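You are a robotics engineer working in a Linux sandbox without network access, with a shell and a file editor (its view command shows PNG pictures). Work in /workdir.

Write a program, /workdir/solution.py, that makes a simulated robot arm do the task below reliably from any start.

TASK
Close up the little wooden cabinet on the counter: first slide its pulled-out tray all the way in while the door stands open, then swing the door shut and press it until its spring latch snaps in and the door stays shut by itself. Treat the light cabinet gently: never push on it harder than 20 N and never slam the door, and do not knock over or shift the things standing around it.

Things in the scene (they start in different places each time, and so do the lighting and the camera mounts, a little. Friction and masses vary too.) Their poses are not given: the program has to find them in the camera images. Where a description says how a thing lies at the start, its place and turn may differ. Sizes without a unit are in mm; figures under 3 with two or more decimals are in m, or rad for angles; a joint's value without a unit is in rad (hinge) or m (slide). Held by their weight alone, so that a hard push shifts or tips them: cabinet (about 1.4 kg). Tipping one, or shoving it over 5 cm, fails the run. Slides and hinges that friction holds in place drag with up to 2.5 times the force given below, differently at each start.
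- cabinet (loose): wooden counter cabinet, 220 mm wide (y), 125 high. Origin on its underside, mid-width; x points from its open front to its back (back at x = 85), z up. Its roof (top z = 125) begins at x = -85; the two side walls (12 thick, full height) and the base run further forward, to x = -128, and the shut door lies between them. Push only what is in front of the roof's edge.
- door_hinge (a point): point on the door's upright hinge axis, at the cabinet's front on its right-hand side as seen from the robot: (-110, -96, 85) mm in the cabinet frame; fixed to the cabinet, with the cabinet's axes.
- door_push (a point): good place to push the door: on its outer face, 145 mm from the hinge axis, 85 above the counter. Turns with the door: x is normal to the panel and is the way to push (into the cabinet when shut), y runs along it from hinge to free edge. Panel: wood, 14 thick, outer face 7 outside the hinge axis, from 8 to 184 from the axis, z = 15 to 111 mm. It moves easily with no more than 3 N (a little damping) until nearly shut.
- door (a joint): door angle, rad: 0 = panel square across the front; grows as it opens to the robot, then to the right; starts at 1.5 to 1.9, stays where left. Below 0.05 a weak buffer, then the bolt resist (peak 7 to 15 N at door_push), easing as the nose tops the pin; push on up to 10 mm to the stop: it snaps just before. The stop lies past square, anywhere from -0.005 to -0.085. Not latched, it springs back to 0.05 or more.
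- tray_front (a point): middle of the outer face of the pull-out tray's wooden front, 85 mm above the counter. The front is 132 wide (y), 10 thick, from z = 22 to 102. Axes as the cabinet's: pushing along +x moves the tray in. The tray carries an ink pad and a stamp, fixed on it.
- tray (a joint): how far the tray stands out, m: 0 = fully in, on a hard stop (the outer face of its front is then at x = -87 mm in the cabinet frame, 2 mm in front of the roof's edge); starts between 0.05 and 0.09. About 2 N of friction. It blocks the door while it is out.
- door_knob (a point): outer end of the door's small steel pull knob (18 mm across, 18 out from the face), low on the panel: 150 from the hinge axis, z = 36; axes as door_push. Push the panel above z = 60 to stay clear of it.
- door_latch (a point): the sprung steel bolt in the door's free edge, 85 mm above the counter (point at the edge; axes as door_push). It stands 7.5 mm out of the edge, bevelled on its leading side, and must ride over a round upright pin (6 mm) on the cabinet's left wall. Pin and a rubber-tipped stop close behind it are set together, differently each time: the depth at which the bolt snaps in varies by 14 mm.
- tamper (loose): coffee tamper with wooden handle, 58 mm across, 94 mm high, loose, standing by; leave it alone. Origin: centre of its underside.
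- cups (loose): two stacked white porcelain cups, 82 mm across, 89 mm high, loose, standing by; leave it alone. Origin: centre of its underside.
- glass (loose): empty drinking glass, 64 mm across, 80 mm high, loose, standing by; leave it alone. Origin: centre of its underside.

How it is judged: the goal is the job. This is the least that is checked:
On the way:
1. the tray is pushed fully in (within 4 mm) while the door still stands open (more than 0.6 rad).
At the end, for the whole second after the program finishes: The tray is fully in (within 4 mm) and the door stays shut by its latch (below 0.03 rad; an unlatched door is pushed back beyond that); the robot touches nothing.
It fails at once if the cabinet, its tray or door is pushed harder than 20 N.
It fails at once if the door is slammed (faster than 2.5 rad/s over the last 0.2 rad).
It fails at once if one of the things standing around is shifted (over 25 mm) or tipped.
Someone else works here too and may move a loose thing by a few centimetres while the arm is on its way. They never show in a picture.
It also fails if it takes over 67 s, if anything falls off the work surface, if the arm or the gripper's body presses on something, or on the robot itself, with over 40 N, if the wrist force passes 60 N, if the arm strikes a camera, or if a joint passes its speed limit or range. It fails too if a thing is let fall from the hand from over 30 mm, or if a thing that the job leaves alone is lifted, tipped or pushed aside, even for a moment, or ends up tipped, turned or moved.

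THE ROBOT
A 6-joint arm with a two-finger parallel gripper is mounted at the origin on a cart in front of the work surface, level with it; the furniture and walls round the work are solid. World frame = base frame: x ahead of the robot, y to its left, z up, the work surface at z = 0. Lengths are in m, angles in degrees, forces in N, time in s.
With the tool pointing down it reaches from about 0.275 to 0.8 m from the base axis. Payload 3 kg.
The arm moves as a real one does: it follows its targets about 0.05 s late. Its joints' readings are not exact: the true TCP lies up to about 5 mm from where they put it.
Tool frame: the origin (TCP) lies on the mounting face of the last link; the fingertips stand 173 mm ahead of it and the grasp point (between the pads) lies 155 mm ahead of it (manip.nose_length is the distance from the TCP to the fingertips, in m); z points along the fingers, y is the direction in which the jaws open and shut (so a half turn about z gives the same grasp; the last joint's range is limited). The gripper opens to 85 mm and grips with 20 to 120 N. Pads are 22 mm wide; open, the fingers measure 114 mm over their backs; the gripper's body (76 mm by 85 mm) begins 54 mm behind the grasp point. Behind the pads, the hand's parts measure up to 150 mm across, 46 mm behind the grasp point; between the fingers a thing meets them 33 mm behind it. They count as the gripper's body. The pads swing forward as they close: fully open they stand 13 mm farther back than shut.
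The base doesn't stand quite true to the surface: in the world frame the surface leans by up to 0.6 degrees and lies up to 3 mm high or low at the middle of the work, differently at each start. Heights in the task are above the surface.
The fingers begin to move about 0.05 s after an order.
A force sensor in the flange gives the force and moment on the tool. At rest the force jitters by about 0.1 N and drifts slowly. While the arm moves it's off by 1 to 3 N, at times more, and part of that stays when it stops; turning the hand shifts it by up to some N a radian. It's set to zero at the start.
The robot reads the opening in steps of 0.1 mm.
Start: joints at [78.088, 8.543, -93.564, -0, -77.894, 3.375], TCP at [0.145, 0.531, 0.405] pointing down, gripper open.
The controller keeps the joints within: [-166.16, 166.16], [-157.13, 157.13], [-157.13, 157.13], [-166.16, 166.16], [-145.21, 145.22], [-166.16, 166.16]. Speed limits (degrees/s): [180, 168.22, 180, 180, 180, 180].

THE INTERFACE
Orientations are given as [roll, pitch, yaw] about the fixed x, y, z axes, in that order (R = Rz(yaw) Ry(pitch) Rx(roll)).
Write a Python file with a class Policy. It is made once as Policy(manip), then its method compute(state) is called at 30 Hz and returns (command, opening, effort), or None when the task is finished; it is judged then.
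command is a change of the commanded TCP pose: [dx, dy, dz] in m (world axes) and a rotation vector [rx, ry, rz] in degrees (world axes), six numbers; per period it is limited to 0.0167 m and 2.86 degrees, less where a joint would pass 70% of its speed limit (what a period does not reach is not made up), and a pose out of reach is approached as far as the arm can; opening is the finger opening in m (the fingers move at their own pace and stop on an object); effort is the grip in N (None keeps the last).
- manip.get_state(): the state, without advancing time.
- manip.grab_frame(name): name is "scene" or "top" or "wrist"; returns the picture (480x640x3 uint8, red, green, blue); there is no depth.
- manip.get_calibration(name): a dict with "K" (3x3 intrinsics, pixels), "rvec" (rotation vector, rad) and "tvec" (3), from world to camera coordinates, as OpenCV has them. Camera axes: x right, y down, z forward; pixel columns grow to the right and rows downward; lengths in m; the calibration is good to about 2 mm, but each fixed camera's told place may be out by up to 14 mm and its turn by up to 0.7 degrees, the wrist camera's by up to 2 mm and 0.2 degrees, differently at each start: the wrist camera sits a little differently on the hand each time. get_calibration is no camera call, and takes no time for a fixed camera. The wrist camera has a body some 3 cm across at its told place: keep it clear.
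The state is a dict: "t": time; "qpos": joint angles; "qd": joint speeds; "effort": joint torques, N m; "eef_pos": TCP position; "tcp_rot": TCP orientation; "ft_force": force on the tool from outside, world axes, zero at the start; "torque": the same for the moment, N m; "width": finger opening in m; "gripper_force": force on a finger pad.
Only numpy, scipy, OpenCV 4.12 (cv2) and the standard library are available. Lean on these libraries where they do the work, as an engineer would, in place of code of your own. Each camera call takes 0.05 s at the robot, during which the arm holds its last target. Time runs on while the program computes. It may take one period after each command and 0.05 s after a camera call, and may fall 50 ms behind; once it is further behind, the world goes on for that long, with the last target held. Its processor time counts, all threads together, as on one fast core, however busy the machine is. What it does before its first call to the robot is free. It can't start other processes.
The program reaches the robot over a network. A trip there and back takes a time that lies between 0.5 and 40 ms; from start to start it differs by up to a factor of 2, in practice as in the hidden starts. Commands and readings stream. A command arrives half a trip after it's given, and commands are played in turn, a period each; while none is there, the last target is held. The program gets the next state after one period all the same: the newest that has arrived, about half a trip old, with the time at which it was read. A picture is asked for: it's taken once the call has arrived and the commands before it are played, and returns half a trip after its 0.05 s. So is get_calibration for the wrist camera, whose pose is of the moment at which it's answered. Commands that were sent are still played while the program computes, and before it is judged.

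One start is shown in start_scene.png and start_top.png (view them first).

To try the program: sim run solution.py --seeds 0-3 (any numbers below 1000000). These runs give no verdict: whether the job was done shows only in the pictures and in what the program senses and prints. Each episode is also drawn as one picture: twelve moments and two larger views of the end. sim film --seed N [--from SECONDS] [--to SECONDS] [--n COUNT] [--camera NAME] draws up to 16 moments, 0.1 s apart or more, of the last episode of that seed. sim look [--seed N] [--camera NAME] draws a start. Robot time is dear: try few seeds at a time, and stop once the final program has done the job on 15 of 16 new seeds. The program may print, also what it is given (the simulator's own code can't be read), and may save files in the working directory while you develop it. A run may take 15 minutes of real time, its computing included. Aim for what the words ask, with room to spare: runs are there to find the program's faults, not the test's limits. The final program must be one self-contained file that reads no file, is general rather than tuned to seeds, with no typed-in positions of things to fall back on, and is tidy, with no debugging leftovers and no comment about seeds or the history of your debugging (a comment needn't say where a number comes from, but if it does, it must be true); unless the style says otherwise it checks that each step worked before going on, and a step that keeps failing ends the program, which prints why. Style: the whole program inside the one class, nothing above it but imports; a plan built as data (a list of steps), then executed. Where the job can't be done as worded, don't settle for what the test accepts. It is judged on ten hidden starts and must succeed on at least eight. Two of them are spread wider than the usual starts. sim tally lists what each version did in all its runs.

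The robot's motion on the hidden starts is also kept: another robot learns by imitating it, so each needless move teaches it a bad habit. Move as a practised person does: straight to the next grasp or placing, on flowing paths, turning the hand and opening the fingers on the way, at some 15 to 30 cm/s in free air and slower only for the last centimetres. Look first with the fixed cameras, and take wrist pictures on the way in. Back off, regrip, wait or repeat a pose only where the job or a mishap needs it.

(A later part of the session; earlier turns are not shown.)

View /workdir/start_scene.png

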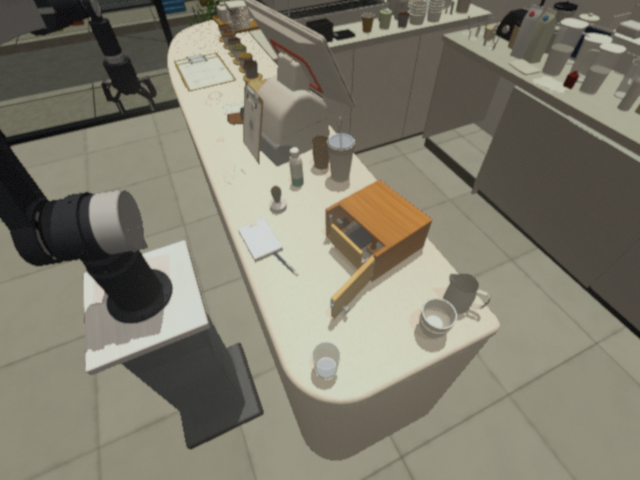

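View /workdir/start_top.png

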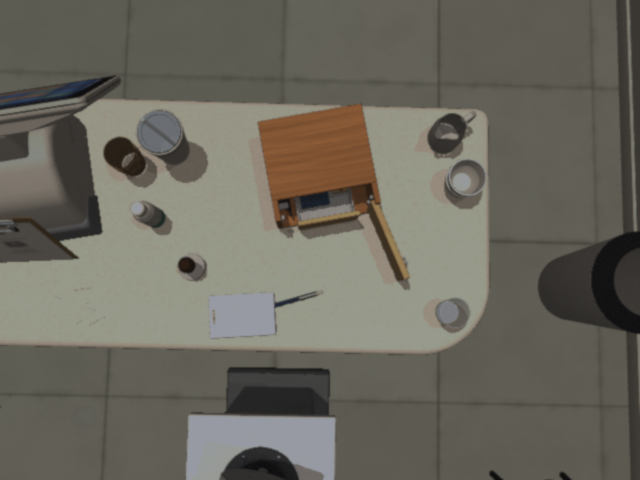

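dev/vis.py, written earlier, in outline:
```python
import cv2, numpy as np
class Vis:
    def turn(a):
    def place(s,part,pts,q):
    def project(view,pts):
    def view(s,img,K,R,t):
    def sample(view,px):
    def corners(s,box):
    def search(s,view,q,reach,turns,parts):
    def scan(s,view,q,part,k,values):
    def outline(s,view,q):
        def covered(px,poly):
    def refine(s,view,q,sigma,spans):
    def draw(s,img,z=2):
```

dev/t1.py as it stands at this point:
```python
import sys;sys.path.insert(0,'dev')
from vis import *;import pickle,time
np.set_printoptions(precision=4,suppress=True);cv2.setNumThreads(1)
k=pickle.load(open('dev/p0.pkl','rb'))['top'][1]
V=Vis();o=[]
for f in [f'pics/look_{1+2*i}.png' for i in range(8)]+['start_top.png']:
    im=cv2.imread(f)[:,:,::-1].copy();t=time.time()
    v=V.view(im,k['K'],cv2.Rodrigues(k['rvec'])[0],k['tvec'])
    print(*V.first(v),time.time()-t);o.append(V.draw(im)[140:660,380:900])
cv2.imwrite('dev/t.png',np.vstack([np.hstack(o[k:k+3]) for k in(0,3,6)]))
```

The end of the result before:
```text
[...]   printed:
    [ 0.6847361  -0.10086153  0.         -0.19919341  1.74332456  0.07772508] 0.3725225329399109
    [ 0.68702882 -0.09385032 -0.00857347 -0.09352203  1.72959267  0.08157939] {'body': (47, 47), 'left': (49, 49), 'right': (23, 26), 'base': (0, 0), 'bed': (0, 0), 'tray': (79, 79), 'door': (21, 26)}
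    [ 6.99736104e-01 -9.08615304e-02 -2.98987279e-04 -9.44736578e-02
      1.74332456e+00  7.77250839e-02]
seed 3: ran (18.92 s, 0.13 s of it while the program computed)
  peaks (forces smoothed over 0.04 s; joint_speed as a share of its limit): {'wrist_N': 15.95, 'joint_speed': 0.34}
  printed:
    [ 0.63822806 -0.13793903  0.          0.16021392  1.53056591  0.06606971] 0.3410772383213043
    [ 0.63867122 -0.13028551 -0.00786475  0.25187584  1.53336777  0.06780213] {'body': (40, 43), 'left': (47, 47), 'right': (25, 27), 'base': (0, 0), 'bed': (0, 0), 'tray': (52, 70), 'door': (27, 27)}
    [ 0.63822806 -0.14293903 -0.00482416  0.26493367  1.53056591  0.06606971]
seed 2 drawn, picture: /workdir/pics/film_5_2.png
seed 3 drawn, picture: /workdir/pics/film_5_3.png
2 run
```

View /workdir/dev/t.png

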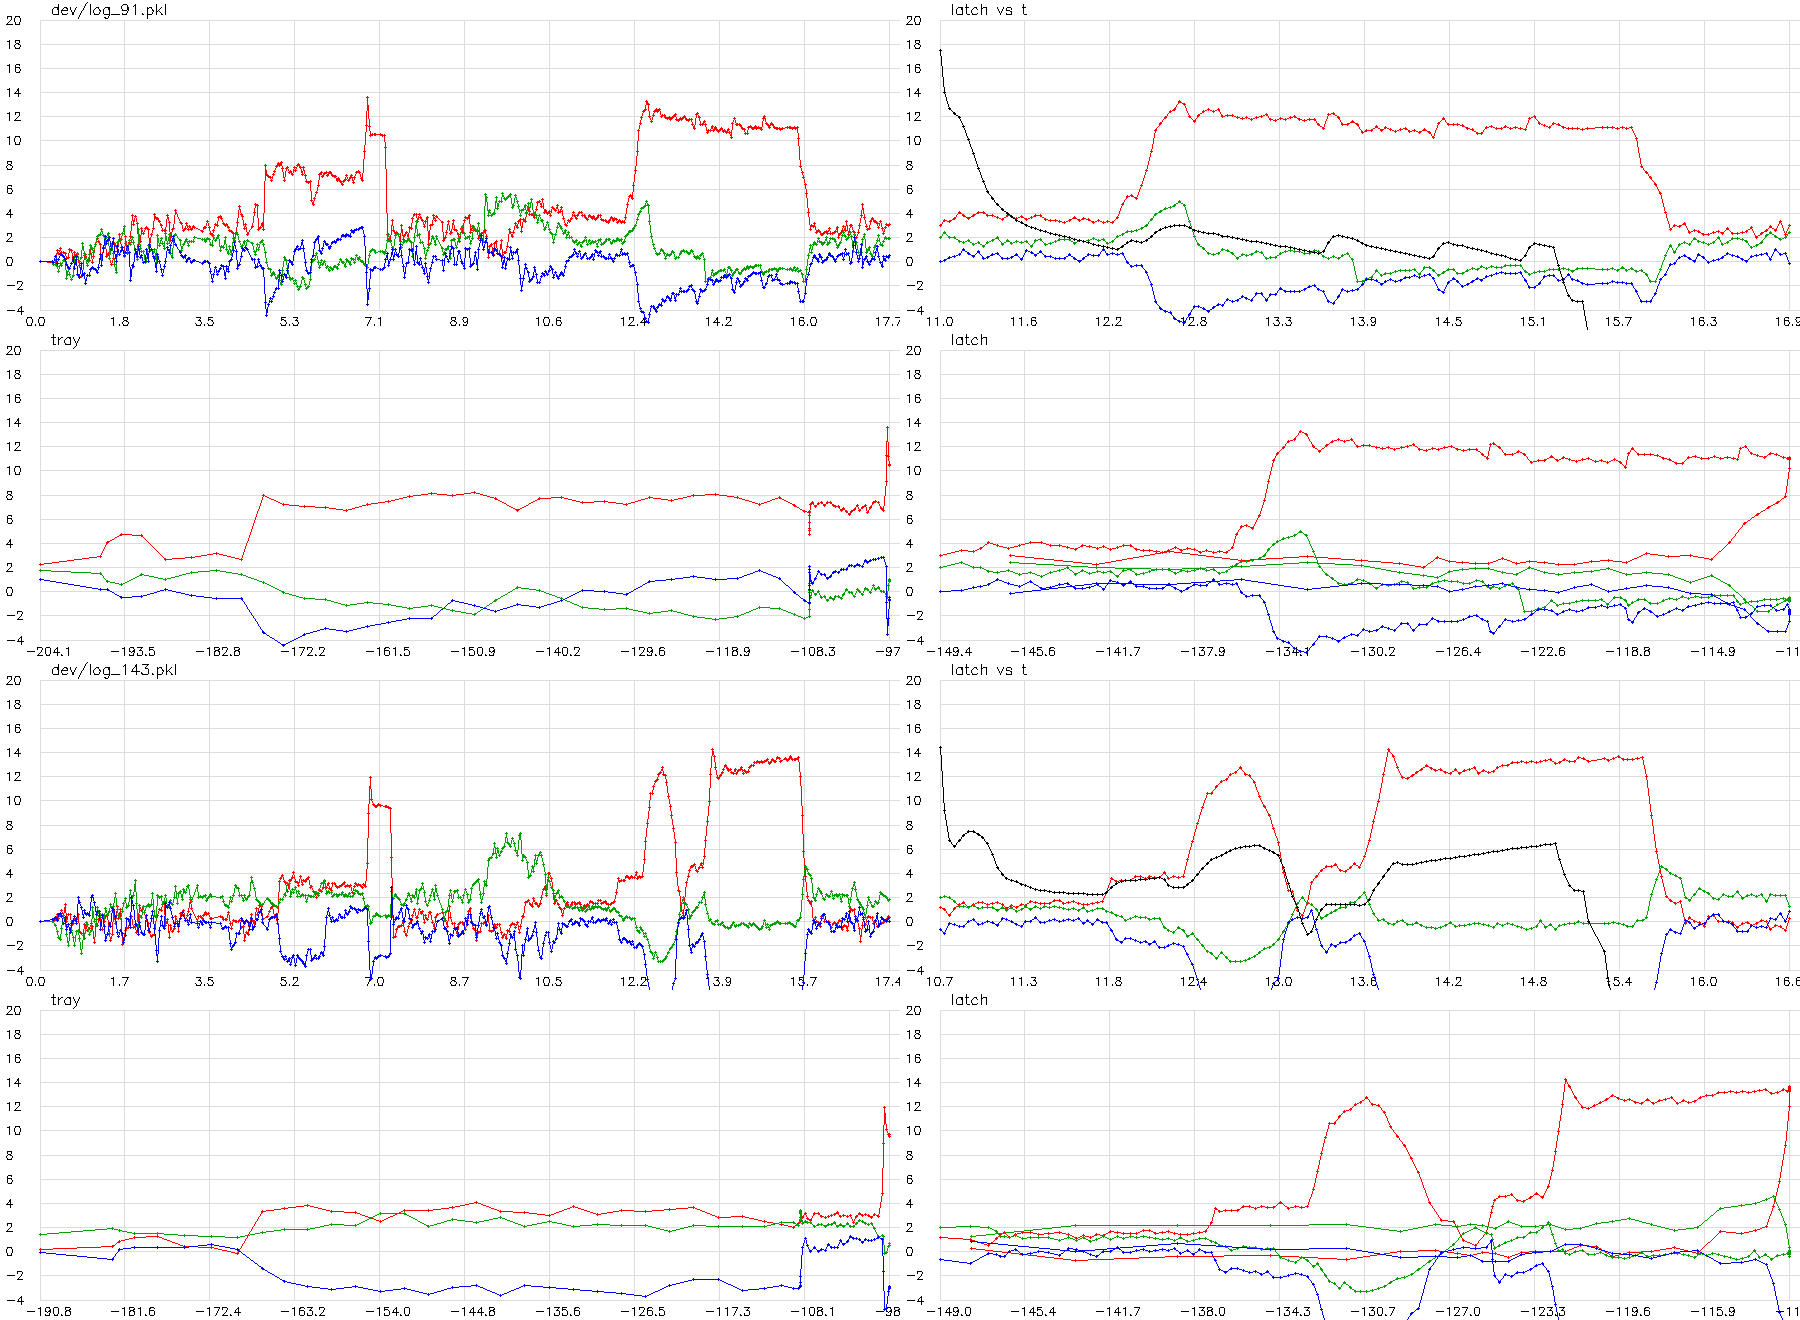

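```bash
cd /workdir; cat > dev/t3.py <<'E'
import sys;sys.path.insert(0,'dev')
from vis import *;import pickle,time,plot
np.set_printoptions(precision=4,suppress=True,linewidth=200)
V=Vis();o=[]
ALL=("base","left","right","bed","body","tray","door")
for n in(91,143):
    L,P,q=pickle.load(open(f'dev/log_{n}.pkl','rb'));print(q)
    mk=lambda p:V.view(p[2][:275] if p[1]=='wrist' else p[2],p[5]['K'],cv2.Rodrigues(p[5]['rvec'])[0],p[5]['tvec'])
    for i,a in((6,q[4]),(7,q[4]),(9,0)):
        v=mk(P[i]);c=q.copy();c[4]=a;c[5]=0
        if i==9:c,sc=V.search(v,c,.04,np.radians(np.arange(-12,13,4)),ALL)
        q2,info=V.refine(v,c,np.array([.05,.05,.005,.3,.05,.005]),(0.015,0.006,0.003));print(q2,info)
        o.append(V.draw(P[i][2],1))
    ph,t,F,tip,cmd=plot.load(f'dev/log_{n}.pkl')
    b=(ph=='latch')&(tip[:,0]>-138)
    if n==143:print(np.column_stack([t,tip,cmd-tip,F])[b][:80:2].round(2))
cv2.imwrite('dev/t.png',np.vstack([np.hstack(o[k:k+3]) for k in(0,3)]))
E
python3 dev/t3.py
```

View /workdir/dev/t.png

```text
[ 0.687  -0.0939  0.     -0.0935  1.7296  0.0816]
[ 0.6864 -0.1001 -0.     -0.1031  1.7296  0.    ] {'body': (18, 18), 'left': (17, 17), 'right': (0, 0), 'base': (0, 0), 'bed': (0, 0), 'tray': (0, 0), 'door': (0, 0)}
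[ 0.6826 -0.0992 -0.0047 -0.1048  1.7418  0.    ] {'body': (4, 4), 'left': (26, 26), 'right': (19, 19), 'base': (0, 0), 'bed': (0, 0), 'tray': (0, 0), 'door': (36, 36)}
[ 0.7038 -0.101  -0.0089 -0.1429  0.      0.    ] {'body': (27, 27), 'left': (47, 47), 'right': (49, 49), 'base': (0, 0), 'bed': (0, 0), 'tray': (0, 0), 'door': (0, 0)}
[ 0.6387 -0.1303  0.      0.2519  1.5334  0.0678]
[ 0.6401 -0.1356 -0.      0.2556  1.5334  0.    ] {'body': (18, 18), 'left': (18, 18), 'right': (0, 0), 'base': (0, 0), 'bed': (0, 0), 'tray': (0, 0), 'door': (0, 0)}
[ 0.636  -0.1358 -0.0059  0.2446  1.5415  0.    ] {'body': (5, 5), 'left': (37, 37), 'right': (21, 21), 'base': (0, 0), 'bed': (0, 0), 'tray': (0, 0), 'door': (34, 34)}
[ 0.6473 -0.1312 -0.0082  0.2271  0.      0.    ] {'body': (31, 31), 'left': (49, 49), 'right': (51, 51), 'base': (0, 0), 'bed': (0, 0), 'tray': (0, 0), 'door': (0, 0)}
[[  11.76 -137.81   55.81   70.61    0.45   -0.08   -0.61    1.55    1.12    0.16]
 [  11.82 -137.31   55.83   70.59    0.48   -0.1    -0.59    2.4     0.84   -0.08]
 [  11.89 -136.93   55.86   70.5     0.63   -0.13   -0.5     3.36    0.54   -1.46]
 [  11.96 -136.44   55.9    70.5     0.68   -0.17   -0.5     3.39    0.09   -1.41]
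 [  12.02 -135.91   55.94   70.52    0.68   -0.21   -0.52    3.73    0.42   -1.52]
 [  12.09 -135.39   55.98   70.51    0.7    -0.25   -0.51    3.55    0.32   -1.66]
 [  12.16 -134.88   56.02   70.51    0.72   -0.29   -0.51    3.68    0.28   -1.67]
 [  12.22 -134.32   56.03   70.52    0.69   -0.3    -0.52    4.08   -0.5    -2.11]
 [  12.29 -133.66   55.99   70.5     0.57   -0.26   -0.5     3.73   -0.89   -1.83]
 [  12.36 -133.13   56.     70.48    0.57   -0.27   -0.48    3.75   -0.73   -2.04]
 [  12.42 -132.7    56.02   70.44    0.68   -0.29   -0.44    6.61   -0.99   -3.58]
 [  12.49 -132.38   56.03   70.35    0.88   -0.3    -0.35    9.47   -1.98   -6.23]
 [  12.56 -131.99   56.04   70.31    1.03   -0.31   -0.31   10.64   -2.65   -7.61]
 [  12.62 -131.53   56.06   70.31    1.1    -0.33   -0.31   11.58   -2.58   -7.78]
 [  12.69 -131.07   56.09   70.29    1.17   -0.36   -0.29   12.16   -3.31   -8.63]
 [  12.76 -130.59   56.11   70.28    1.23   -0.38   -0.28   12.79   -3.27   -8.92]
 [  12.82 -130.07   56.14   70.29    1.25   -0.41   -0.29   12.09   -3.02   -8.34]
 [  12.89 -129.55   56.14   70.29    1.25   -0.41   -0.29   10.33   -2.57   -7.3 ]
 [  12.96 -128.94   56.17   70.34    1.18   -0.44   -0.34    8.8    -2.12   -6.16]
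 [  13.02 -128.33   56.2    70.38    1.1    -0.47   -0.38    6.58   -1.49   -4.69]
 [  13.09 -127.33   55.96   70.51    0.64   -0.23   -0.51    2.59   -0.16   -0.05]
 [  13.16 -126.39   55.71   70.62    0.23    0.03   -0.62    0.96    1.52    0.38]
 [  13.22 -125.41   55.41   70.91   -0.21    0.32   -0.91    1.55    1.53    0.38]
 [  13.29 -125.13   55.37   70.78    0.04    0.36   -0.78    3.7     0.99   -0.62]
 [  13.36 -124.84   55.36   70.65    0.28    0.37   -0.65    4.56    0.53   -2.52]
 [  13.42 -124.31   55.4    70.68    0.29    0.33   -0.68    4.76    0.88   -2.02]
 [  13.49 -123.78   55.45   70.69    0.28    0.28   -0.69    4.19    1.18   -1.69]
 [  13.56 -123.24   55.49   70.69    0.28    0.25   -0.69    4.82    1.59   -1.14]
 [  13.62 -122.7    55.53   70.7     0.28    0.2    -0.7     5.39    2.41   -1.67]
 [  13.69 -122.41   55.43   70.61    0.51    0.31   -0.61    8.25    0.64   -4.37]
 [  13.76 -122.11   55.41   70.51    0.75    0.32   -0.51   12.18    0.14   -7.45]
 [  13.82 -121.8    55.4    70.43    0.97    0.34   -0.43   13.67   -0.24   -9.33]
 [  13.89 -121.24   55.42   70.48    0.95    0.31   -0.48   11.95    0.06   -7.45]
 [  13.96 -120.71   55.44   70.49    0.95    0.29   -0.49   12.08   -0.26   -7.68]
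 [  14.02 -120.21   55.46   70.48    0.98    0.27   -0.48   12.61   -0.33   -8.05]
 [  14.09 -119.7    55.48   70.48    1.      0.25   -0.48   12.72   -0.47   -7.94]
 [  14.16 -119.19   55.5    70.48    1.03    0.23   -0.48   12.58   -0.5    -8.24]
 [  14.22 -118.68   55.52   70.48    1.05    0.21   -0.48   12.3    -0.04   -8.26]
 [  14.29 -118.17   55.54   70.48    1.07    0.19   -0.48   12.23   -0.32   -7.97]
 [  14.36 -117.65   55.55   70.48    1.1     0.18   -0.48   12.59   -0.24   -8.37]]
```

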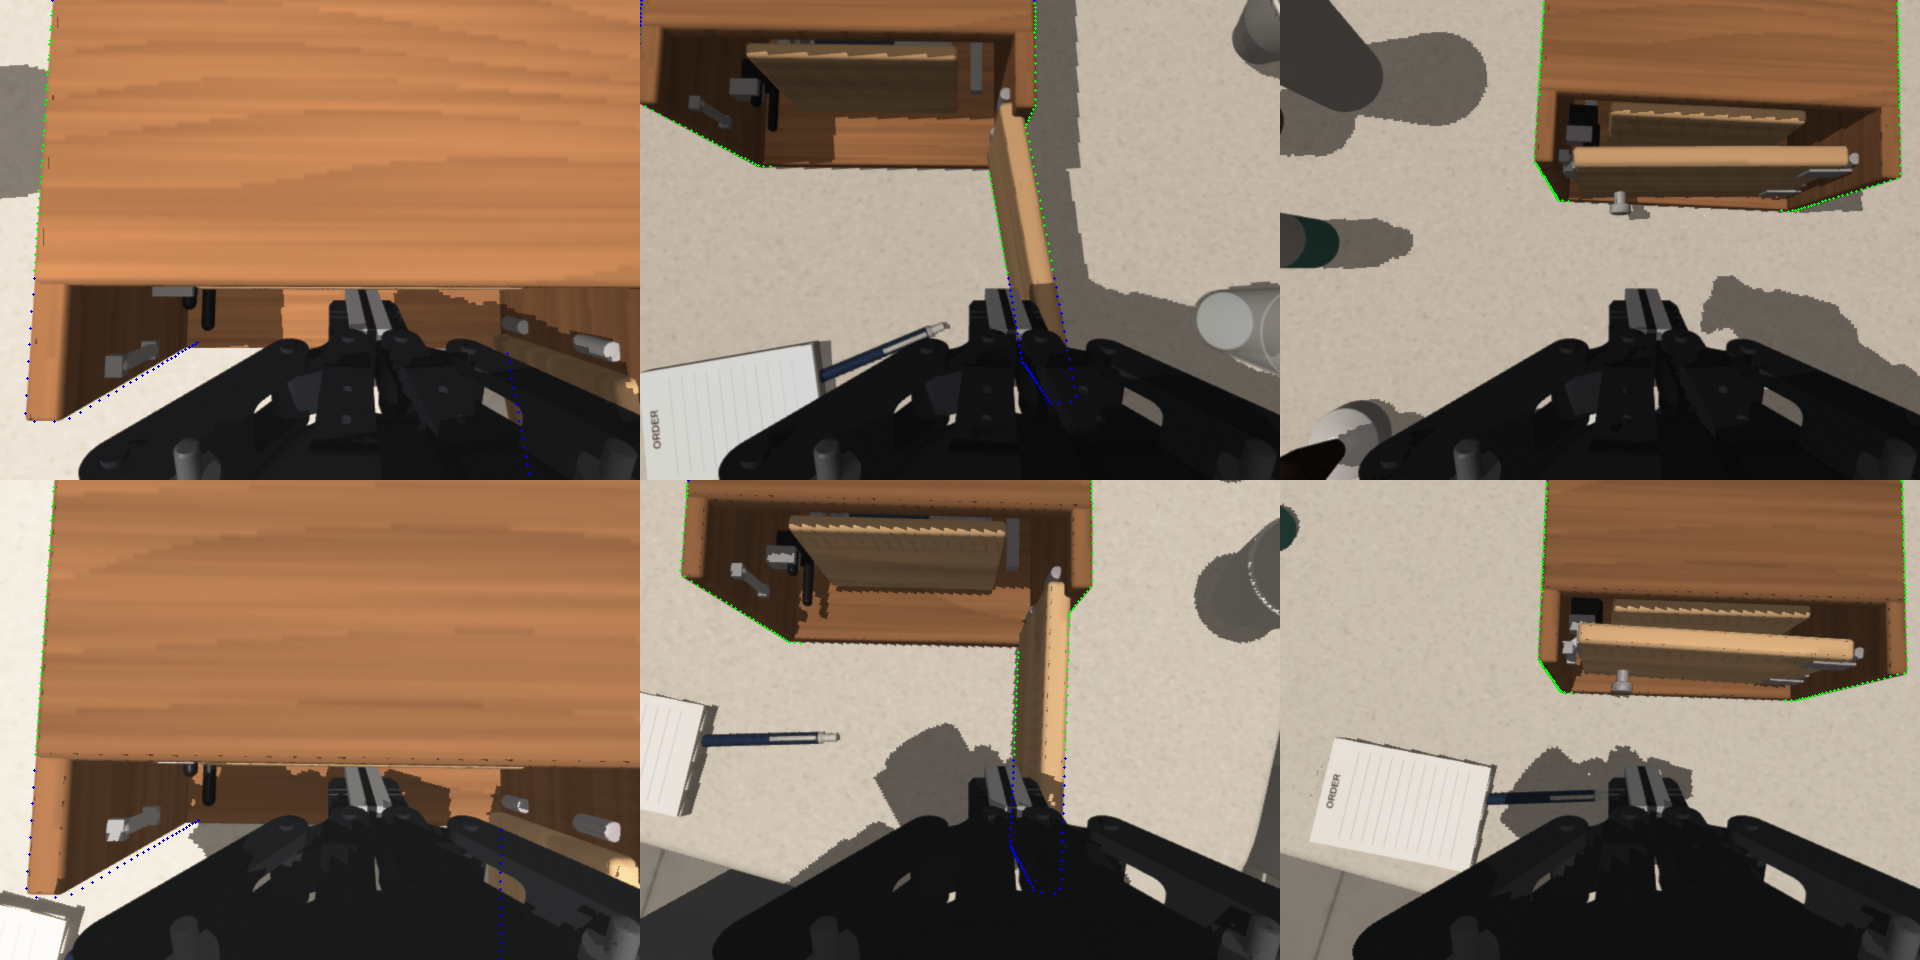

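```bash
cd /workdir; cat > solution.py <<'E'
import cv2
import numpy as np
from scipy.interpolate import BSpline
from scipy.spatial.transform import Rotation


class Policy:
    """Pushes the cabinet's tray in, then swings its door shut and latches it.

    Both are pushed with the tips of the closed fingers. The cabinet is found by fitting a
    model of boxes to the wood in the pictures. A fit is the vector
    [x, y, z, yaw, door angle, tray extension]; lengths are in m, angles in rad, forces in N.
    """

    class Setback(Exception):
        """A step did not work."""

    # Each stage is a list of steps. It is taken up again if one of them does not work.
    PLAN = [
        ("find the cabinet", ["survey"]),
        ("reach the cabinet", ["reach", "look"]),
        ("push the tray in", ["descend", "look", "slide_tray", "seat_tray", "leave_tray", "check_tray"]),
        ("latch the door", ["swing_door", "press_latch", "leave_door", "check_door"]),
    ]
    TRIES = 3

    # The cabinet: opposite corners of each box, in the order in which they cover each other.
    # The door's box is in the hinge's frame; the tray's front and bed are given fully in.
    BOXES = {
        "base": ((-0.128, -0.098, 0.0), (0.085, 0.098, 0.012)),
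        "left": ((-0.128, 0.098, 0.0), (0.085, 0.110, 0.125)),
        "right": ((-0.128, -0.110, 0.0), (0.085, -0.098, 0.125)),
        "bed": ((-0.077, -0.056, 0.030), (0.060, 0.056, 0.045)),
        "roof": ((-0.085, -0.110, 0.113), (0.085, 0.110, 0.125)),
        "tray": ((-0.087, -0.066, 0.022), (-0.077, 0.066, 0.102)),
        "door": ((-0.007, 0.008, 0.015), (0.007, 0.184, 0.111)),
    }
    HINGE = np.array([-0.110, -0.096, 0.0])
    ROOF_Z = 0.125
    TRAY_FACE = -0.087
    DOOR_FACE = 0.007
    DEEPEST_STOP = -0.085
    YAW, DOOR, TRAY = 3, 4, 5
    WOOD = 0.22  # (red - blue) / (red + blue) above which a pixel is wood

    # The hand's roll, pitch and yaw in the cabinet's frame, in degrees. Leaning back and to the
    # right keeps the knuckles off the roof and the left wall.
    HAND = (170.0, -22.0, -8.0)
    PAD = 0.011  # from the middle of the fingertips to their leading edge
    GRIP = 40.0
    TRAY_HEIGHT = 0.082
    DOOR_HEIGHT = 0.088
    DOOR_RADIUS = 0.158
    LANDING_HEIGHT = 0.097  # below the door's top edge, above the things standing around

    PERIOD = 1 / 30
    EXPOSURE = 0.05
    ACCELERATION = 0.7
    BUMP_FORCE = 12.0
    PRESS_FORCE = 17.5

    def __init__(self, manip):
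        self.manip = manip
        self.states = []
        self.fit = None
        self.velocity = np.zeros(3)
        self.bias = np.zeros(3)
        self.commands = self.execute()

    def compute(self, state):
        self.states.append(state)
        return next(self.commands, None)

    def execute(self):
        """Runs the plan. Steps that move the arm yield one command per period."""
        self.hand, tcp = self.tool_pose(self.states[-1])
        self.tip = tcp + self.hand.apply([0, 0, self.manip.nose_length])
        self.camera_mount = self.read_camera_mount()
        for stage, steps in self.PLAN:
            for attempt in range(self.TRIES):
                try:
                    if attempt and self.fit is not None:
                        yield from self.regain_view()
                    for step in steps:
                        yield from getattr(self, step)() or ()
                    break
                except self.Setback as setback:
                    print(f"Could not {stage}: {setback}.")
            else:
                print(f"Giving up after {self.TRIES} tries to {stage}.")
                if self.fit is not None:
                    yield from self.withdraw()
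                return
        print("The tray is in and the door is latched.")

    # ---------------------------------------------------------------- steps

    def survey(self):
        """Finds the cabinet, its door and its tray with the top camera."""
        image = self.manip.grab_frame("top")
        told = self.manip.get_calibration("top")
        view = self.make_view(image, told["K"], cv2.Rodrigues(np.asarray(told["rvec"]))[0], told["tvec"])
        below_camera = view["eye"] - view["axis"] * view["eye"][2] / view["axis"][2]
        fit = self.search(view, np.r_[below_camera, 0, 0, 0], 0.4, np.arange(-70, 71, 5),
                          ["base", "left", "right", "bed", "roof"])
        fit[self.DOOR] = self.scan(view, fit, "door", np.arange(0.6, 2.3, 0.015))
        fit[self.TRAY] = self.scan(view, fit, "tray", np.arange(0.02, 0.11, 0.002))
        self.fit = self.refine(view, fit, [0.05, 0.05, 0.01, 0.3, 0.3, 0.03])

    def look(self):
        """Updates the fit with the wrist camera; the cabinet may have been moved."""
        view = self.wrist_view()
        fit = self.search(view, self.fit, 0.06, np.arange(-12, 13, 6), self.BOXES)
        self.fit = self.refine(view, fit, [0.05, 0.05, 0.005, 0.3, 0.03, 0.002])
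        return self.note(view)

    def note(self, view):
        self.view = view

    def reach(self):
        """Swings round the base to a point above and in front of the tray, turning the hand."""
        front = self.tray_contact()
        entry, goal = self.at(front - 0.07, 0.11, 0.215), self.at(front - 0.06, 0.05, 0.18)
        bow = (self.tip + entry) / 2
        bow[:2] *= (np.hypot(*self.tip[:2]) + np.hypot(*entry[:2])) / 2 / np.hypot(*bow[:2])
        yield from self.glide([(bow, 0.3), (entry, 0.3), (goal, 0.15)], self.pushing_hand())

    def descend(self):
        front = self.tray_contact()
        start = len(self.states)
        yield from self.glide([(self.at(front - 0.055, 0, self.TRAY_HEIGHT + 0.005), 0.2),
                               (self.at(front - 0.025, 0, self.TRAY_HEIGHT), 0.07)], self.pushing_hand())
        self.zero_force(start)

    def slide_tray(self):
        """Pushes the tray to just short of its stop, sinking a little so as not to lift it."""
        short = self.TRAY_FACE - self.PAD - 0.006
        yield from self.glide([(self.at(self.tray_contact(), 0, self.TRAY_HEIGHT), 0.07),
                               (self.at(short - 0.02, 0, self.TRAY_HEIGHT - 0.0005), 0.1),
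                               (self.at(short, 0, self.TRAY_HEIGHT - 0.001), 0.01)])

    def seat_tray(self):
        """Creeps on until the force rises above the slide's drag."""
        drag = np.median([self.load(state)[0] for state in self.states[-10:]])
        while self.depth() < self.TRAY_FACE - self.PAD + 0.006 and self.load()[0] < drag + 2.5:
            yield self.press(0.008, 3.0)
        self.velocity = np.zeros(3)
        self.fit[self.TRAY] = 0.0

    def leave_tray(self):
        """Backs out and up towards the top of the open door."""
        yield from self.glide([(self.at(-0.135, 0, self.TRAY_HEIGHT + 0.005), 0.2),
                               (self.at(-0.18, -0.005, 0.135), 0.2),
                               (self.at(-0.195, -0.035, 0.148), 0.12)], guarded=False)

    def check_tray(self):
        self.look()
        out = self.scan(self.view, self.fit, "tray", np.arange(-0.006, 0.1, 0.0005))
        if out > 0.004:
            self.fit[self.TRAY] = out
            raise self.Setback(f"the tray still stands {out * 1000:.0f} mm out")

    def swing_door(self):
        """Drops behind the door and sweeps it round to just short of its buffer."""
        opened, nearly_shut = self.fit[self.DOOR], 0.09
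        if opened > 1.0:
            self.zero_force(len(self.states) - 15)
        start = max(opened, nearly_shut + 0.03)
        angles = np.linspace(start, nearly_shut, int((start - nearly_shut) / 0.15) + 2)
        height = np.interp(angles, [0.5, 1.5], [self.DOOR_HEIGHT, self.LANDING_HEIGHT])
        radius = np.interp(angles, [0.5, 1.5], [self.DOOR_RADIUS, 0.145])
        speed = np.r_[0.06, np.full(len(angles) - 2, 0.15), 0.012]
        landing = [(self.at_door(start, radius[0], 0.034, 0.15), 0.2),
                   (self.at_door(start, radius[0], 0.036, height[0]), 0.2),
                   (self.at_door(start, radius[0], 0.018, height[0]), 0.08)]
        sweep = [(self.at_door(a, r, 0, z), v) for a, r, z, v in zip(angles, radius, height, speed)]
        yield from self.glide(landing + sweep, self.pushing_hand())

    def press_latch(self):
        """Presses the door over the bolt's peak of force and on to the stop.

        The bolt can take more force than the cabinet's weight holds on the counter, so the
        fingertips also bear down on the door, within the limit on the whole force.
        """
        deepest = self.depth(self.at_door(self.DEEPEST_STOP, self.DOOR_RADIUS, 0, 0)) + 0.008
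        peak, valley = 0.0, None
        while self.depth() < deepest:
            load = self.load()
            push = load[0]
            if np.linalg.norm(load) > self.PRESS_FORCE + 0.5:
                break
            if valley is None:
                peak = max(peak, push)
                if peak > 5.5 and push < min(0.7 * peak, peak - 2.0):
                    valley = push
                    deepest = self.depth() + 0.015
                down = min(1.1 * push, np.sqrt(max((self.PRESS_FORCE - 1) ** 2 - push ** 2, 0)))
                speed = np.interp(np.linalg.norm(load), [4.5, 9, 15, self.PRESS_FORCE], [0.012, 0.005, 0.004, 0.001])
            else:
                valley = min(valley, push)
                if push > max(8.0, valley + 3.0):
                    break
                down, speed = min(0.6 * push, 4.0), 0.007
            yield self.press(speed, down)
        self.velocity = np.zeros(3)
        self.fit[self.DOOR] = 0.0

    def leave_door(self):
        yield from self.withdraw()

    def check_door(self):
        self.look()
        self.fit[self.DOOR] = self.scan(self.view, self.fit, "door", np.arange(-0.11, 0.6, 0.003))
        if self.fit[self.DOOR] > 0.03:
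            raise self.Setback(f"the door stands {self.fit[self.DOOR]:.2f} rad open")

    def regain_view(self):
        yield from self.withdraw()
        self.look()

    # ---------------------------------------------------------------- places

    def at(self, x, y, z):
        """The world position of a point in the cabinet's frame, z above the counter."""
        return self.turn(np.array([x, y, z]), self.fit[self.YAW]) + [*self.fit[:2], 0]

    def at_door(self, angle, radius, gap, z):
        """Where the fingertips stand `gap` off the door's outer face, `radius` from the hinge."""
        reach = self.PAD * abs(np.cos(angle)) + 0.013 * max(np.sin(angle), 0)
        return self.at(*self.in_cabinet("door", np.array([-self.DOOR_FACE - reach - gap, radius, z]), angle))

    def depth(self, point=None):
        """A point's x in the cabinet's frame; by default that of the commanded fingertips."""
        point = self.tip if point is None else point
        return self.turn(point - self.fit[:3], -self.fit[self.YAW])[0]

    def tray_contact(self):
        return self.TRAY_FACE - self.fit[self.TRAY] - self.PAD

    def pushing_hand(self):
        return Rotation.from_euler("z", self.fit[self.YAW]) * Rotation.from_euler("xyz", self.HAND, degrees=True)

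    @staticmethod
    def turn(points, angle):
        """Points turned about z; points and angles broadcast."""
        x, y, z = np.moveaxis(points, -1, 0)
        cos, sin = np.cos(angle), np.sin(angle)
        return np.stack(np.broadcast_arrays(cos * x - sin * y, sin * x + cos * y, z), -1)

    def in_cabinet(self, part, points, joint):
        """Points of the door or the tray in the cabinet's frame; points and joints broadcast."""
        if part == "door":
            return self.turn(points, joint) + self.HINGE
        return points - np.multiply.outer(joint, [1, 0, 0])

    def in_world(self, part, points, fit):
        if part in ("door", "tray", "bed"):
            points = self.in_cabinet(part, points, fit[self.DOOR if part == "door" else self.TRAY])
        return self.turn(points, fit[self.YAW]) + fit[:3]

    # ---------------------------------------------------------------- motion and touch

    @staticmethod
    def tool_pose(state):
        return Rotation.from_euler("xyz", state["tcp_rot"], degrees=True), np.asarray(state["eef_pos"])

    def command(self, tip, hand):
        """The command that brings the fingertips to `tip` and the hand to the rotation `hand`."""
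        nose = [0, 0, self.manip.nose_length]
        shift = tip - self.tip - hand.apply(nose) + self.hand.apply(nose)
        spin = (hand * self.hand.inv()).as_rotvec(degrees=True)
        self.velocity = (tip - self.tip) / self.PERIOD
        self.tip, self.hand = tip, hand
        return np.r_[shift, spin], 0.0, self.GRIP

    def glide(self, route, hand=None, guarded=True):
        """Follows a spline along the route's (control point, speed) pairs, from the present velocity."""
        speed = np.linalg.norm(self.velocity)
        lead = [(self.tip + 0.15 * self.velocity, route[0][1])] if speed > 0.02 else []
        controls = np.array([np.r_[point, limit] for point, limit in [(self.tip, route[0][1])] + lead + route])
        end_speed, controls[-1, 3] = controls[-1, 3], controls[-2:, 3].max()
        degree = min(3, len(controls) - 1)
        knots = np.pad(np.linspace(0, 1, len(controls) - degree + 1), degree, "edge")
        curve = BSpline(knots, controls, degree)(np.linspace(0, 1, 250))
        path, limit = curve[:, :3], curve[:, 3]

        chords = np.diff(path, axis=0)
        lengths = np.linalg.norm(chords, axis=1) + 1e-9
        bend = np.linalg.norm(np.diff(chords / lengths[:, None], axis=0), axis=1) / lengths[1:]
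        limit[1:-1] = np.minimum(limit[1:-1], np.sqrt(self.ACCELERATION / (bend + 1e-6)))
        limit[0], limit[-1] = speed, end_speed
        along = np.r_[0, np.cumsum(lengths)]
        speeds = np.sqrt((limit ** 2 + 2 * self.ACCELERATION * abs(along - along[:, None])).min(1))
        times = np.r_[0, np.cumsum(2 * lengths / (speeds[1:] + speeds[:-1]))]

        start = self.hand
        spin = np.zeros(3) if hand is None else (hand * start.inv()).as_rotvec()
        duration = max(times[-1], np.linalg.norm(spin) / 0.8)
        for share in np.linspace(0, 1, int(duration / self.PERIOD) + 2)[1:]:
            if guarded and np.linalg.norm(self.load()) > self.BUMP_FORCE:
                raise self.Setback("the hand met something on its way")
            tip = np.array([np.interp(share * times[-1], times, axis) for axis in path.T])
            yield self.command(tip, Rotation.from_rotvec(spin * share ** 2 * (3 - 2 * share)) * start)

    def withdraw(self):
        """Backs off and rises to where the wrist camera sees the cabinet's front."""
        self.velocity = np.zeros(3)
        if self.tip[2] < 0.14:
            back = self.turn(np.array([-1.0, 0, 0]), self.fit[self.YAW])
            raised = np.r_[self.tip[:2], 0.16] + 0.055 * back
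            yield from self.glide([(self.tip + 0.04 * back, 0.2), (raised, 0.0)], guarded=False)

    def press(self, speed, down):
        """One period of pushing into the cabinet while regulating the downward force to `down`."""
        _, aside, up = self.load()
        give = np.clip([-0.00015 * aside, -0.0004 * (down + up)], -0.004, 0.004)
        return self.command(self.tip + self.turn(np.r_[speed, give], self.fit[self.YAW]) * self.PERIOD, self.hand)

    def load(self, state=None):
        """The force that the hand exerts, in the cabinet's axes."""
        state = self.states[-1] if state is None else state
        return self.turn(self.bias - state["ft_force"], -self.fit[self.YAW])

    def zero_force(self, start):
        """Takes the sensor's offset from the states since `start`, which were read in free air."""
        self.bias = np.median([state["ft_force"] for state in self.states[start:]], axis=0)

    # ---------------------------------------------------------------- vision

    def read_camera_mount(self):
        """The wrist camera's intrinsics and its pose on the hand, read while the arm is at rest."""
        told = self.manip.get_calibration("wrist")
        to_camera = Rotation.from_rotvec(np.ravel(told["rvec"]))
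        hand, tcp = self.tool_pose(self.states[-1])
        return np.asarray(told["K"]), to_camera * hand, to_camera.apply(tcp) + np.ravel(told["tvec"])

    def wrist_view(self):
        """A wrist picture, cut off above the fingers, with the pose at which it was taken."""
        image = self.manip.grab_frame("wrist")
        earlier, last = self.states[-3], self.states[-1]
        ahead = np.clip(self.manip.get_state()["t"] - self.EXPOSURE - last["t"], 0, 0.06)
        hand, tcp = self.tool_pose(last)
        tcp = tcp + (tcp - earlier["eef_pos"]) * ahead / max(last["t"] - earlier["t"], self.PERIOD)
        intrinsics, turn, shift = self.camera_mount
        fingers = intrinsics @ (turn.apply([self.PAD, 0, self.manip.nose_length]) + shift)
        to_camera = turn * hand.inv()
        return self.make_view(image[:int(fingers[1] / fingers[2]) - 12], intrinsics,
                              to_camera.as_matrix(), shift - to_camera.apply(tcp))

    @staticmethod
    def make_view(image, intrinsics, rotation, translation):
        colour = cv2.GaussianBlur(image.astype(np.float32) + 8, (0, 0), 0.8)
        red, blue = colour[..., 0], colour[..., 2]
        return {"matrix": intrinsics @ np.column_stack([rotation, translation]), "focal": intrinsics[0][0],
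                "eye": -rotation.T @ np.ravel(translation), "axis": rotation[2],
                "colour": colour, "wood": (red - blue) / (red + blue)}

    @staticmethod
    def project(view, points):
        rays = points @ view["matrix"][:, :3].T + view["matrix"][:, 3]
        return rays[..., :2] / np.maximum(rays[..., 2:], 1e-3)

    @staticmethod
    def sample(image, pixels):
        """The image at a grid of pixels; NaN outside it."""
        return cv2.remap(image, pixels.astype(np.float32), None, cv2.INTER_LINEAR, borderValue=(np.nan,) * 3)

    def corners(self, part):
        return np.array(np.meshgrid(*zip(*self.BOXES[part]))).reshape(3, -1).T

    def search(self, view, fit, reach, turns, parts):
        """Coarse fit: matches the parts' silhouette to the wood, both seen on the roof's plane."""
        cell, half = 0.006, 54
        count = int(reach / cell) + half
        steps = np.arange(-count, count + 1) * cell
        x, y = np.meshgrid(steps + fit[0], steps + fit[1])
        wood = self.sample(view["wood"], self.project(view, np.stack([x, y, np.full_like(x, self.ROOF_Z)], -1)))
        wood = np.nan_to_num(np.clip((wood - self.WOOD) / 0.05, -1, 1))
        eye, matches = view["eye"], []
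        for turn in np.radians(turns):
            trial = fit * [1, 1, 0, 1, 1, 1] + [0, 0, 0, turn, 0, 0]
            template = np.zeros((2 * half + 1, 2 * half + 1), np.float32)
            for part in parts:
                rays = self.in_world(part, self.corners(part), trial) - eye
                cells = (eye + rays * (self.ROOF_Z - eye[2]) / rays[:, 2:] - trial[:3])[:, :2] / cell + half
                cv2.fillConvexPoly(template, cv2.convexHull(np.rint(cells).astype(np.int32)),
                                   -1 if part == "bed" else 1)
            _, score, _, place = cv2.minMaxLoc(cv2.matchTemplate(wood, template, cv2.TM_CCORR))
            trial[:2] += steps[np.add(place, half)]
            matches.append((score, trial))
        return max(matches, key=lambda match: match[0])[1]

    def scan(self, view, fit, part, joints):
        """The joint value at which the long edges of the door or the tray's front best meet the picture's."""
        (outer, first, bottom), (inner, last, top) = self.BOXES[part]

        def line(x, z):
            points = self.in_cabinet(part, np.linspace([x, first, z], [x, last, z], 24)[2:-2], joints[:, None])
            return self.project(view, self.turn(points, fit[self.YAW]) + fit[:3])

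        score = np.zeros(len(joints))
        for x, z in ((outer, top), (inner, top), (outer, bottom)):
            pixels = line(x, z)
            across = (pixels[:, -1:] - pixels[:, :1])[..., ::-1] * [1, -1]
            across *= 1.5 / np.linalg.norm(across, axis=-1, keepdims=True)
            contrast = np.log(self.sample(view["colour"], pixels + across) / self.sample(view["colour"], pixels - across))
            score += np.sqrt(np.linalg.norm(np.nan_to_num(contrast).mean(1), axis=-1))
        wooden = (self.sample(view["wood"], line((outer + inner) / 2, top)) > self.WOOD - 0.05).mean(1)
        return joints[np.argmax(score * wooden)]

    def outline(self, view, fit):
        """Points along the model's outline: per part, their places on it and their outward image normals."""
        hulls = {}
        for part in self.BOXES:
            corners = self.corners(part)
            pixels = self.project(view, self.in_world(part, corners, fit))
            order = cv2.convexHull(pixels.astype(np.float32), returnPoints=False).ravel()
            hulls[part] = corners[order], pixels[order], np.roll(pixels[order], -1, 0) - pixels[order]

        def inside(pixels, part):
            _, polygon, sides = hulls[part]
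            offsets = pixels[:, None] - polygon
            return (sides[:, 0] * offsets[..., 1] > sides[:, 1] * offsets[..., 0]).all(1)

        edges, drawn = [], ("left", "right", "roof", "tray", "door")
        for part in drawn:
            corners, _, sides = hulls[part]
            spans = np.roll(corners, -1, 0) - corners
            counts = (np.linalg.norm(spans, axis=1) / 0.005).astype(int) + 1
            side = np.repeat(np.arange(len(corners)), counts)
            shares = np.concatenate([(np.arange(count) + 0.5) / count for count in counts])
            points = corners[side] + shares[:, None] * spans[side]
            normals = (sides[:, ::-1] * [1, -1] / np.linalg.norm(sides, axis=1, keepdims=True))[side]
            beyond = self.project(view, self.in_world(part, points, fit)) + 2 * normals
            covered = inside(beyond, "base") & ~inside(beyond, "bed")
            for other in drawn:
                covered |= inside(beyond, other)
            edges.append((part, points[~covered], normals[~covered]))
        return edges

    def refine(self, view, guess, spread):
        """Fine fit: pulls the model's outline onto the edges of the wood. `spread` is the guess's uncertainty."""
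        fit, prior = guess, np.array(spread) ** -2.0
        scale = view["focal"] / np.linalg.norm(view["eye"] - guess[:3] - [0, 0, self.ROOF_Z])
        for span in (0.016, 0.007, 0.003):
            edges = self.outline(view, fit)
            normals = np.vstack([edge[2] for edge in edges])
            pixels, *nudged = [np.vstack([self.project(view, self.in_world(part, points, fit + nudge))
                                          for part, points, _ in edges])
                               for nudge in np.vstack([np.zeros(6), 1e-5 * np.eye(6)])]
            slopes = ((np.array(nudged) - pixels) * normals).sum(-1).T / 1e-5

            reach = int(span * scale) + 2
            steps = np.arange(-reach - 1, reach + 2)
            profiles = self.sample(view["wood"], pixels[:, None] + steps[:, None] * normals[:, None])
            profiles = np.clip(profiles, self.WOOD - 0.14, self.WOOD + 0.08)
            falls = profiles[:, :-2] - profiles[:, 2:]
            seen = ~np.isnan(falls[:, reach - 2:reach + 3]).any(1)
            falls = np.nan_to_num(falls)
            best = np.clip((falls * (1 - 0.5 * (steps[1:-1] / reach) ** 2)).argmax(1), 1, 2 * reach - 1)
            before, fall, after = np.take_along_axis(falls, best[:, None] + [-1, 0, 1], 1).T
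            offsets = best - reach + (after - before) / (abs(before) + abs(fall) + abs(after) + 1e-6)
            found = seen & (fall > 0.04)

            change = np.zeros(6)
            for tolerance in np.maximum([reach / 2, reach / 4, reach / 8, 1], 1):
                weights = found / (1 + ((offsets - slopes @ change) / tolerance) ** 2) ** 2 / 4
                change = np.linalg.solve(slopes.T @ (slopes * weights[:, None]) + np.diag(prior),
                                         slopes.T @ (weights * offsets) + prior * (guess - fit))
            fit = fit + change
        matched = found & (abs(offsets - slopes @ change) < 2.5)
        self.dbg = (pixels, matched, seen)
        if matched.sum() < max(30, 0.55 * seen.sum()):
            raise self.Setback("the picture does not show the cabinet clearly")
        return fit
E
cat > dev/t4.py <<'E'
import sys;sys.path[:0]=['.','dev']
from solution import *;import pickle,time
np.set_printoptions(precision=4,suppress=True,linewidth=200);cv2.setNumThreads(1)
class M:
    nose_length=.1734
    def grab_frame(s,c): return s.im
    def get_calibration(s,c): return s.k
m=M();V=Policy(m)
m.k=pickle.load(open('dev/p0.pkl','rb'))['top'][1]
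for f in [f'pics/look_{1+2*i}.png' for i in range(8)]+['start_top.png']:
    m.im=cv2.imread(f)[:,:,::-1].copy();t=time.time();V.survey();print(V.fit,V.dbg[1].sum(),V.dbg[2].sum(),round(time.time()-t,3))
for n in(191,91,143):
    L,P,q=pickle.load(open(f'dev/log_{n}.pkl','rb'));print(q)
    Q=np.array([l[1]['qpos'] for l in L]);print(Q.min(0),Q.max(0))
    mk=lambda p:V.make_view(p[2][:275],p[5]['K'],cv2.Rodrigues(p[5]['rvec'])[0],p[5]['tvec'])
    if n==191:q[:2]=.694,-.189
    for i,a,tr in((4,q[4],q[5]),(7,q[4],0),(9,0,0)):
        V.fit=q.copy();V.fit[4:]=a,tr;V.wrist_view=lambda:mk(P[i]);t=time.time()
        try:V.look()
        except Exception as e:print(e);continue
        t1=time.time()
        print(V.fit,V.dbg[1].sum(),V.dbg[2].sum(),V.scan(V.view,V.fit,'door',np.arange(-.11,2.2,.003)).round(3),V.scan(V.view,V.fit,'tray',np.arange(-.006,.1,.0005)).round(4),round(t1-t,3),round(time.time()-t1,3))
E
OMP_NUM_THREADS=1 python3 dev/t4.py
```

```text
[ 0.7018 -0.1916 -0.0065 -0.1898  1.8276  0.0863] 455 455 0.108
[ 0.7447 -0.0107  0.0056  0.4992  1.6248  0.0647] 442 453 0.109
[ 0.7145 -0.0746 -0.0223 -0.0639  1.744   0.0769] 466 470 0.07
[ 0.6647 -0.1226 -0.0256  0.2696  1.5417  0.0657] 452 462 0.075
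[ 0.7258  0.0044 -0.0127  0.204   1.7447  0.0648] 457 462 0.07
[ 0.739  -0.0602 -0.0342 -0.0764  1.5215  0.0639] 459 464 0.066
[ 0.7055 -0.0981 -0.0339  0.1423  1.8838  0.0721] 353 453 0.07
[ 0.7187 -0.0729 -0.0014 -0.0498  1.6313  0.083 ] 468 471 0.064
[ 0.7178 -0.0904 -0.0044  0.1802  1.7811  0.0554] 448 448 0.062
[ 0.6428 -0.1796 -0.0063 -0.1852  1.8234  0.0867]
[ -40.2077  -22.4604 -136.494    -7.3989  -77.8936  -38.3557] [ 78.0885   8.572  -93.5949  14.1549 -33.7468  16.9563]
[ 0.6928 -0.1888 -0.0066 -0.1815  1.8203  0.0884] 221 232 1.825 0.0885 0.079 0.018
[ 0.6887 -0.1943 -0.0053 -0.1907  1.8263  0.    ] 86 90 1.831 0.0375 0.075 0.017
[ 0.6921 -0.1902 -0.0061 -0.1891  0.      0.    ] 96 96 0.226 0.0235 0.064 0.017
[ 0.687  -0.0939  0.     -0.0935  1.7296  0.0816]
[ -28.6458  -20.6441 -133.3714   -7.9317  -77.8937  -30.1831] [ 78.0885   9.6705 -93.5949  11.3853 -34.7764  20.0723]
[ 0.6874 -0.0939 -0.0088 -0.0926  1.7284  0.0818] 232 234 0.043 0.082 0.058 0.019
[ 0.6831 -0.0992 -0.0049 -0.1027  1.7377  0.    ] 88 88 -0.062 0.003 0.06 0.018
[ 0.7041 -0.1012 -0.0091 -0.1435  0.      0.    ] 129 129 0.058 0.001 0.065 0.02
[ 0.6387 -0.1303  0.      0.2519  1.5334  0.0678]
[ -42.5807  -37.9708 -134.2287   -2.3976  -77.8935  -69.5028] [ 78.0879   8.5719 -93.5949  21.5148 -39.8176   3.3747]
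[ 0.6391 -0.1302 -0.008   0.2521  1.5334  0.0682] 201 222 -0.089 0.07 0.062 0.016
[ 0.6362 -0.1357 -0.006   0.2445  1.5422  0.    ] 102 102 0.241 0.0015 0.07 0.021
[ 0.6476 -0.1312 -0.0084  0.2272  0.      0.    ] 137 137 -0.014 0.002 0.056 0.018
```

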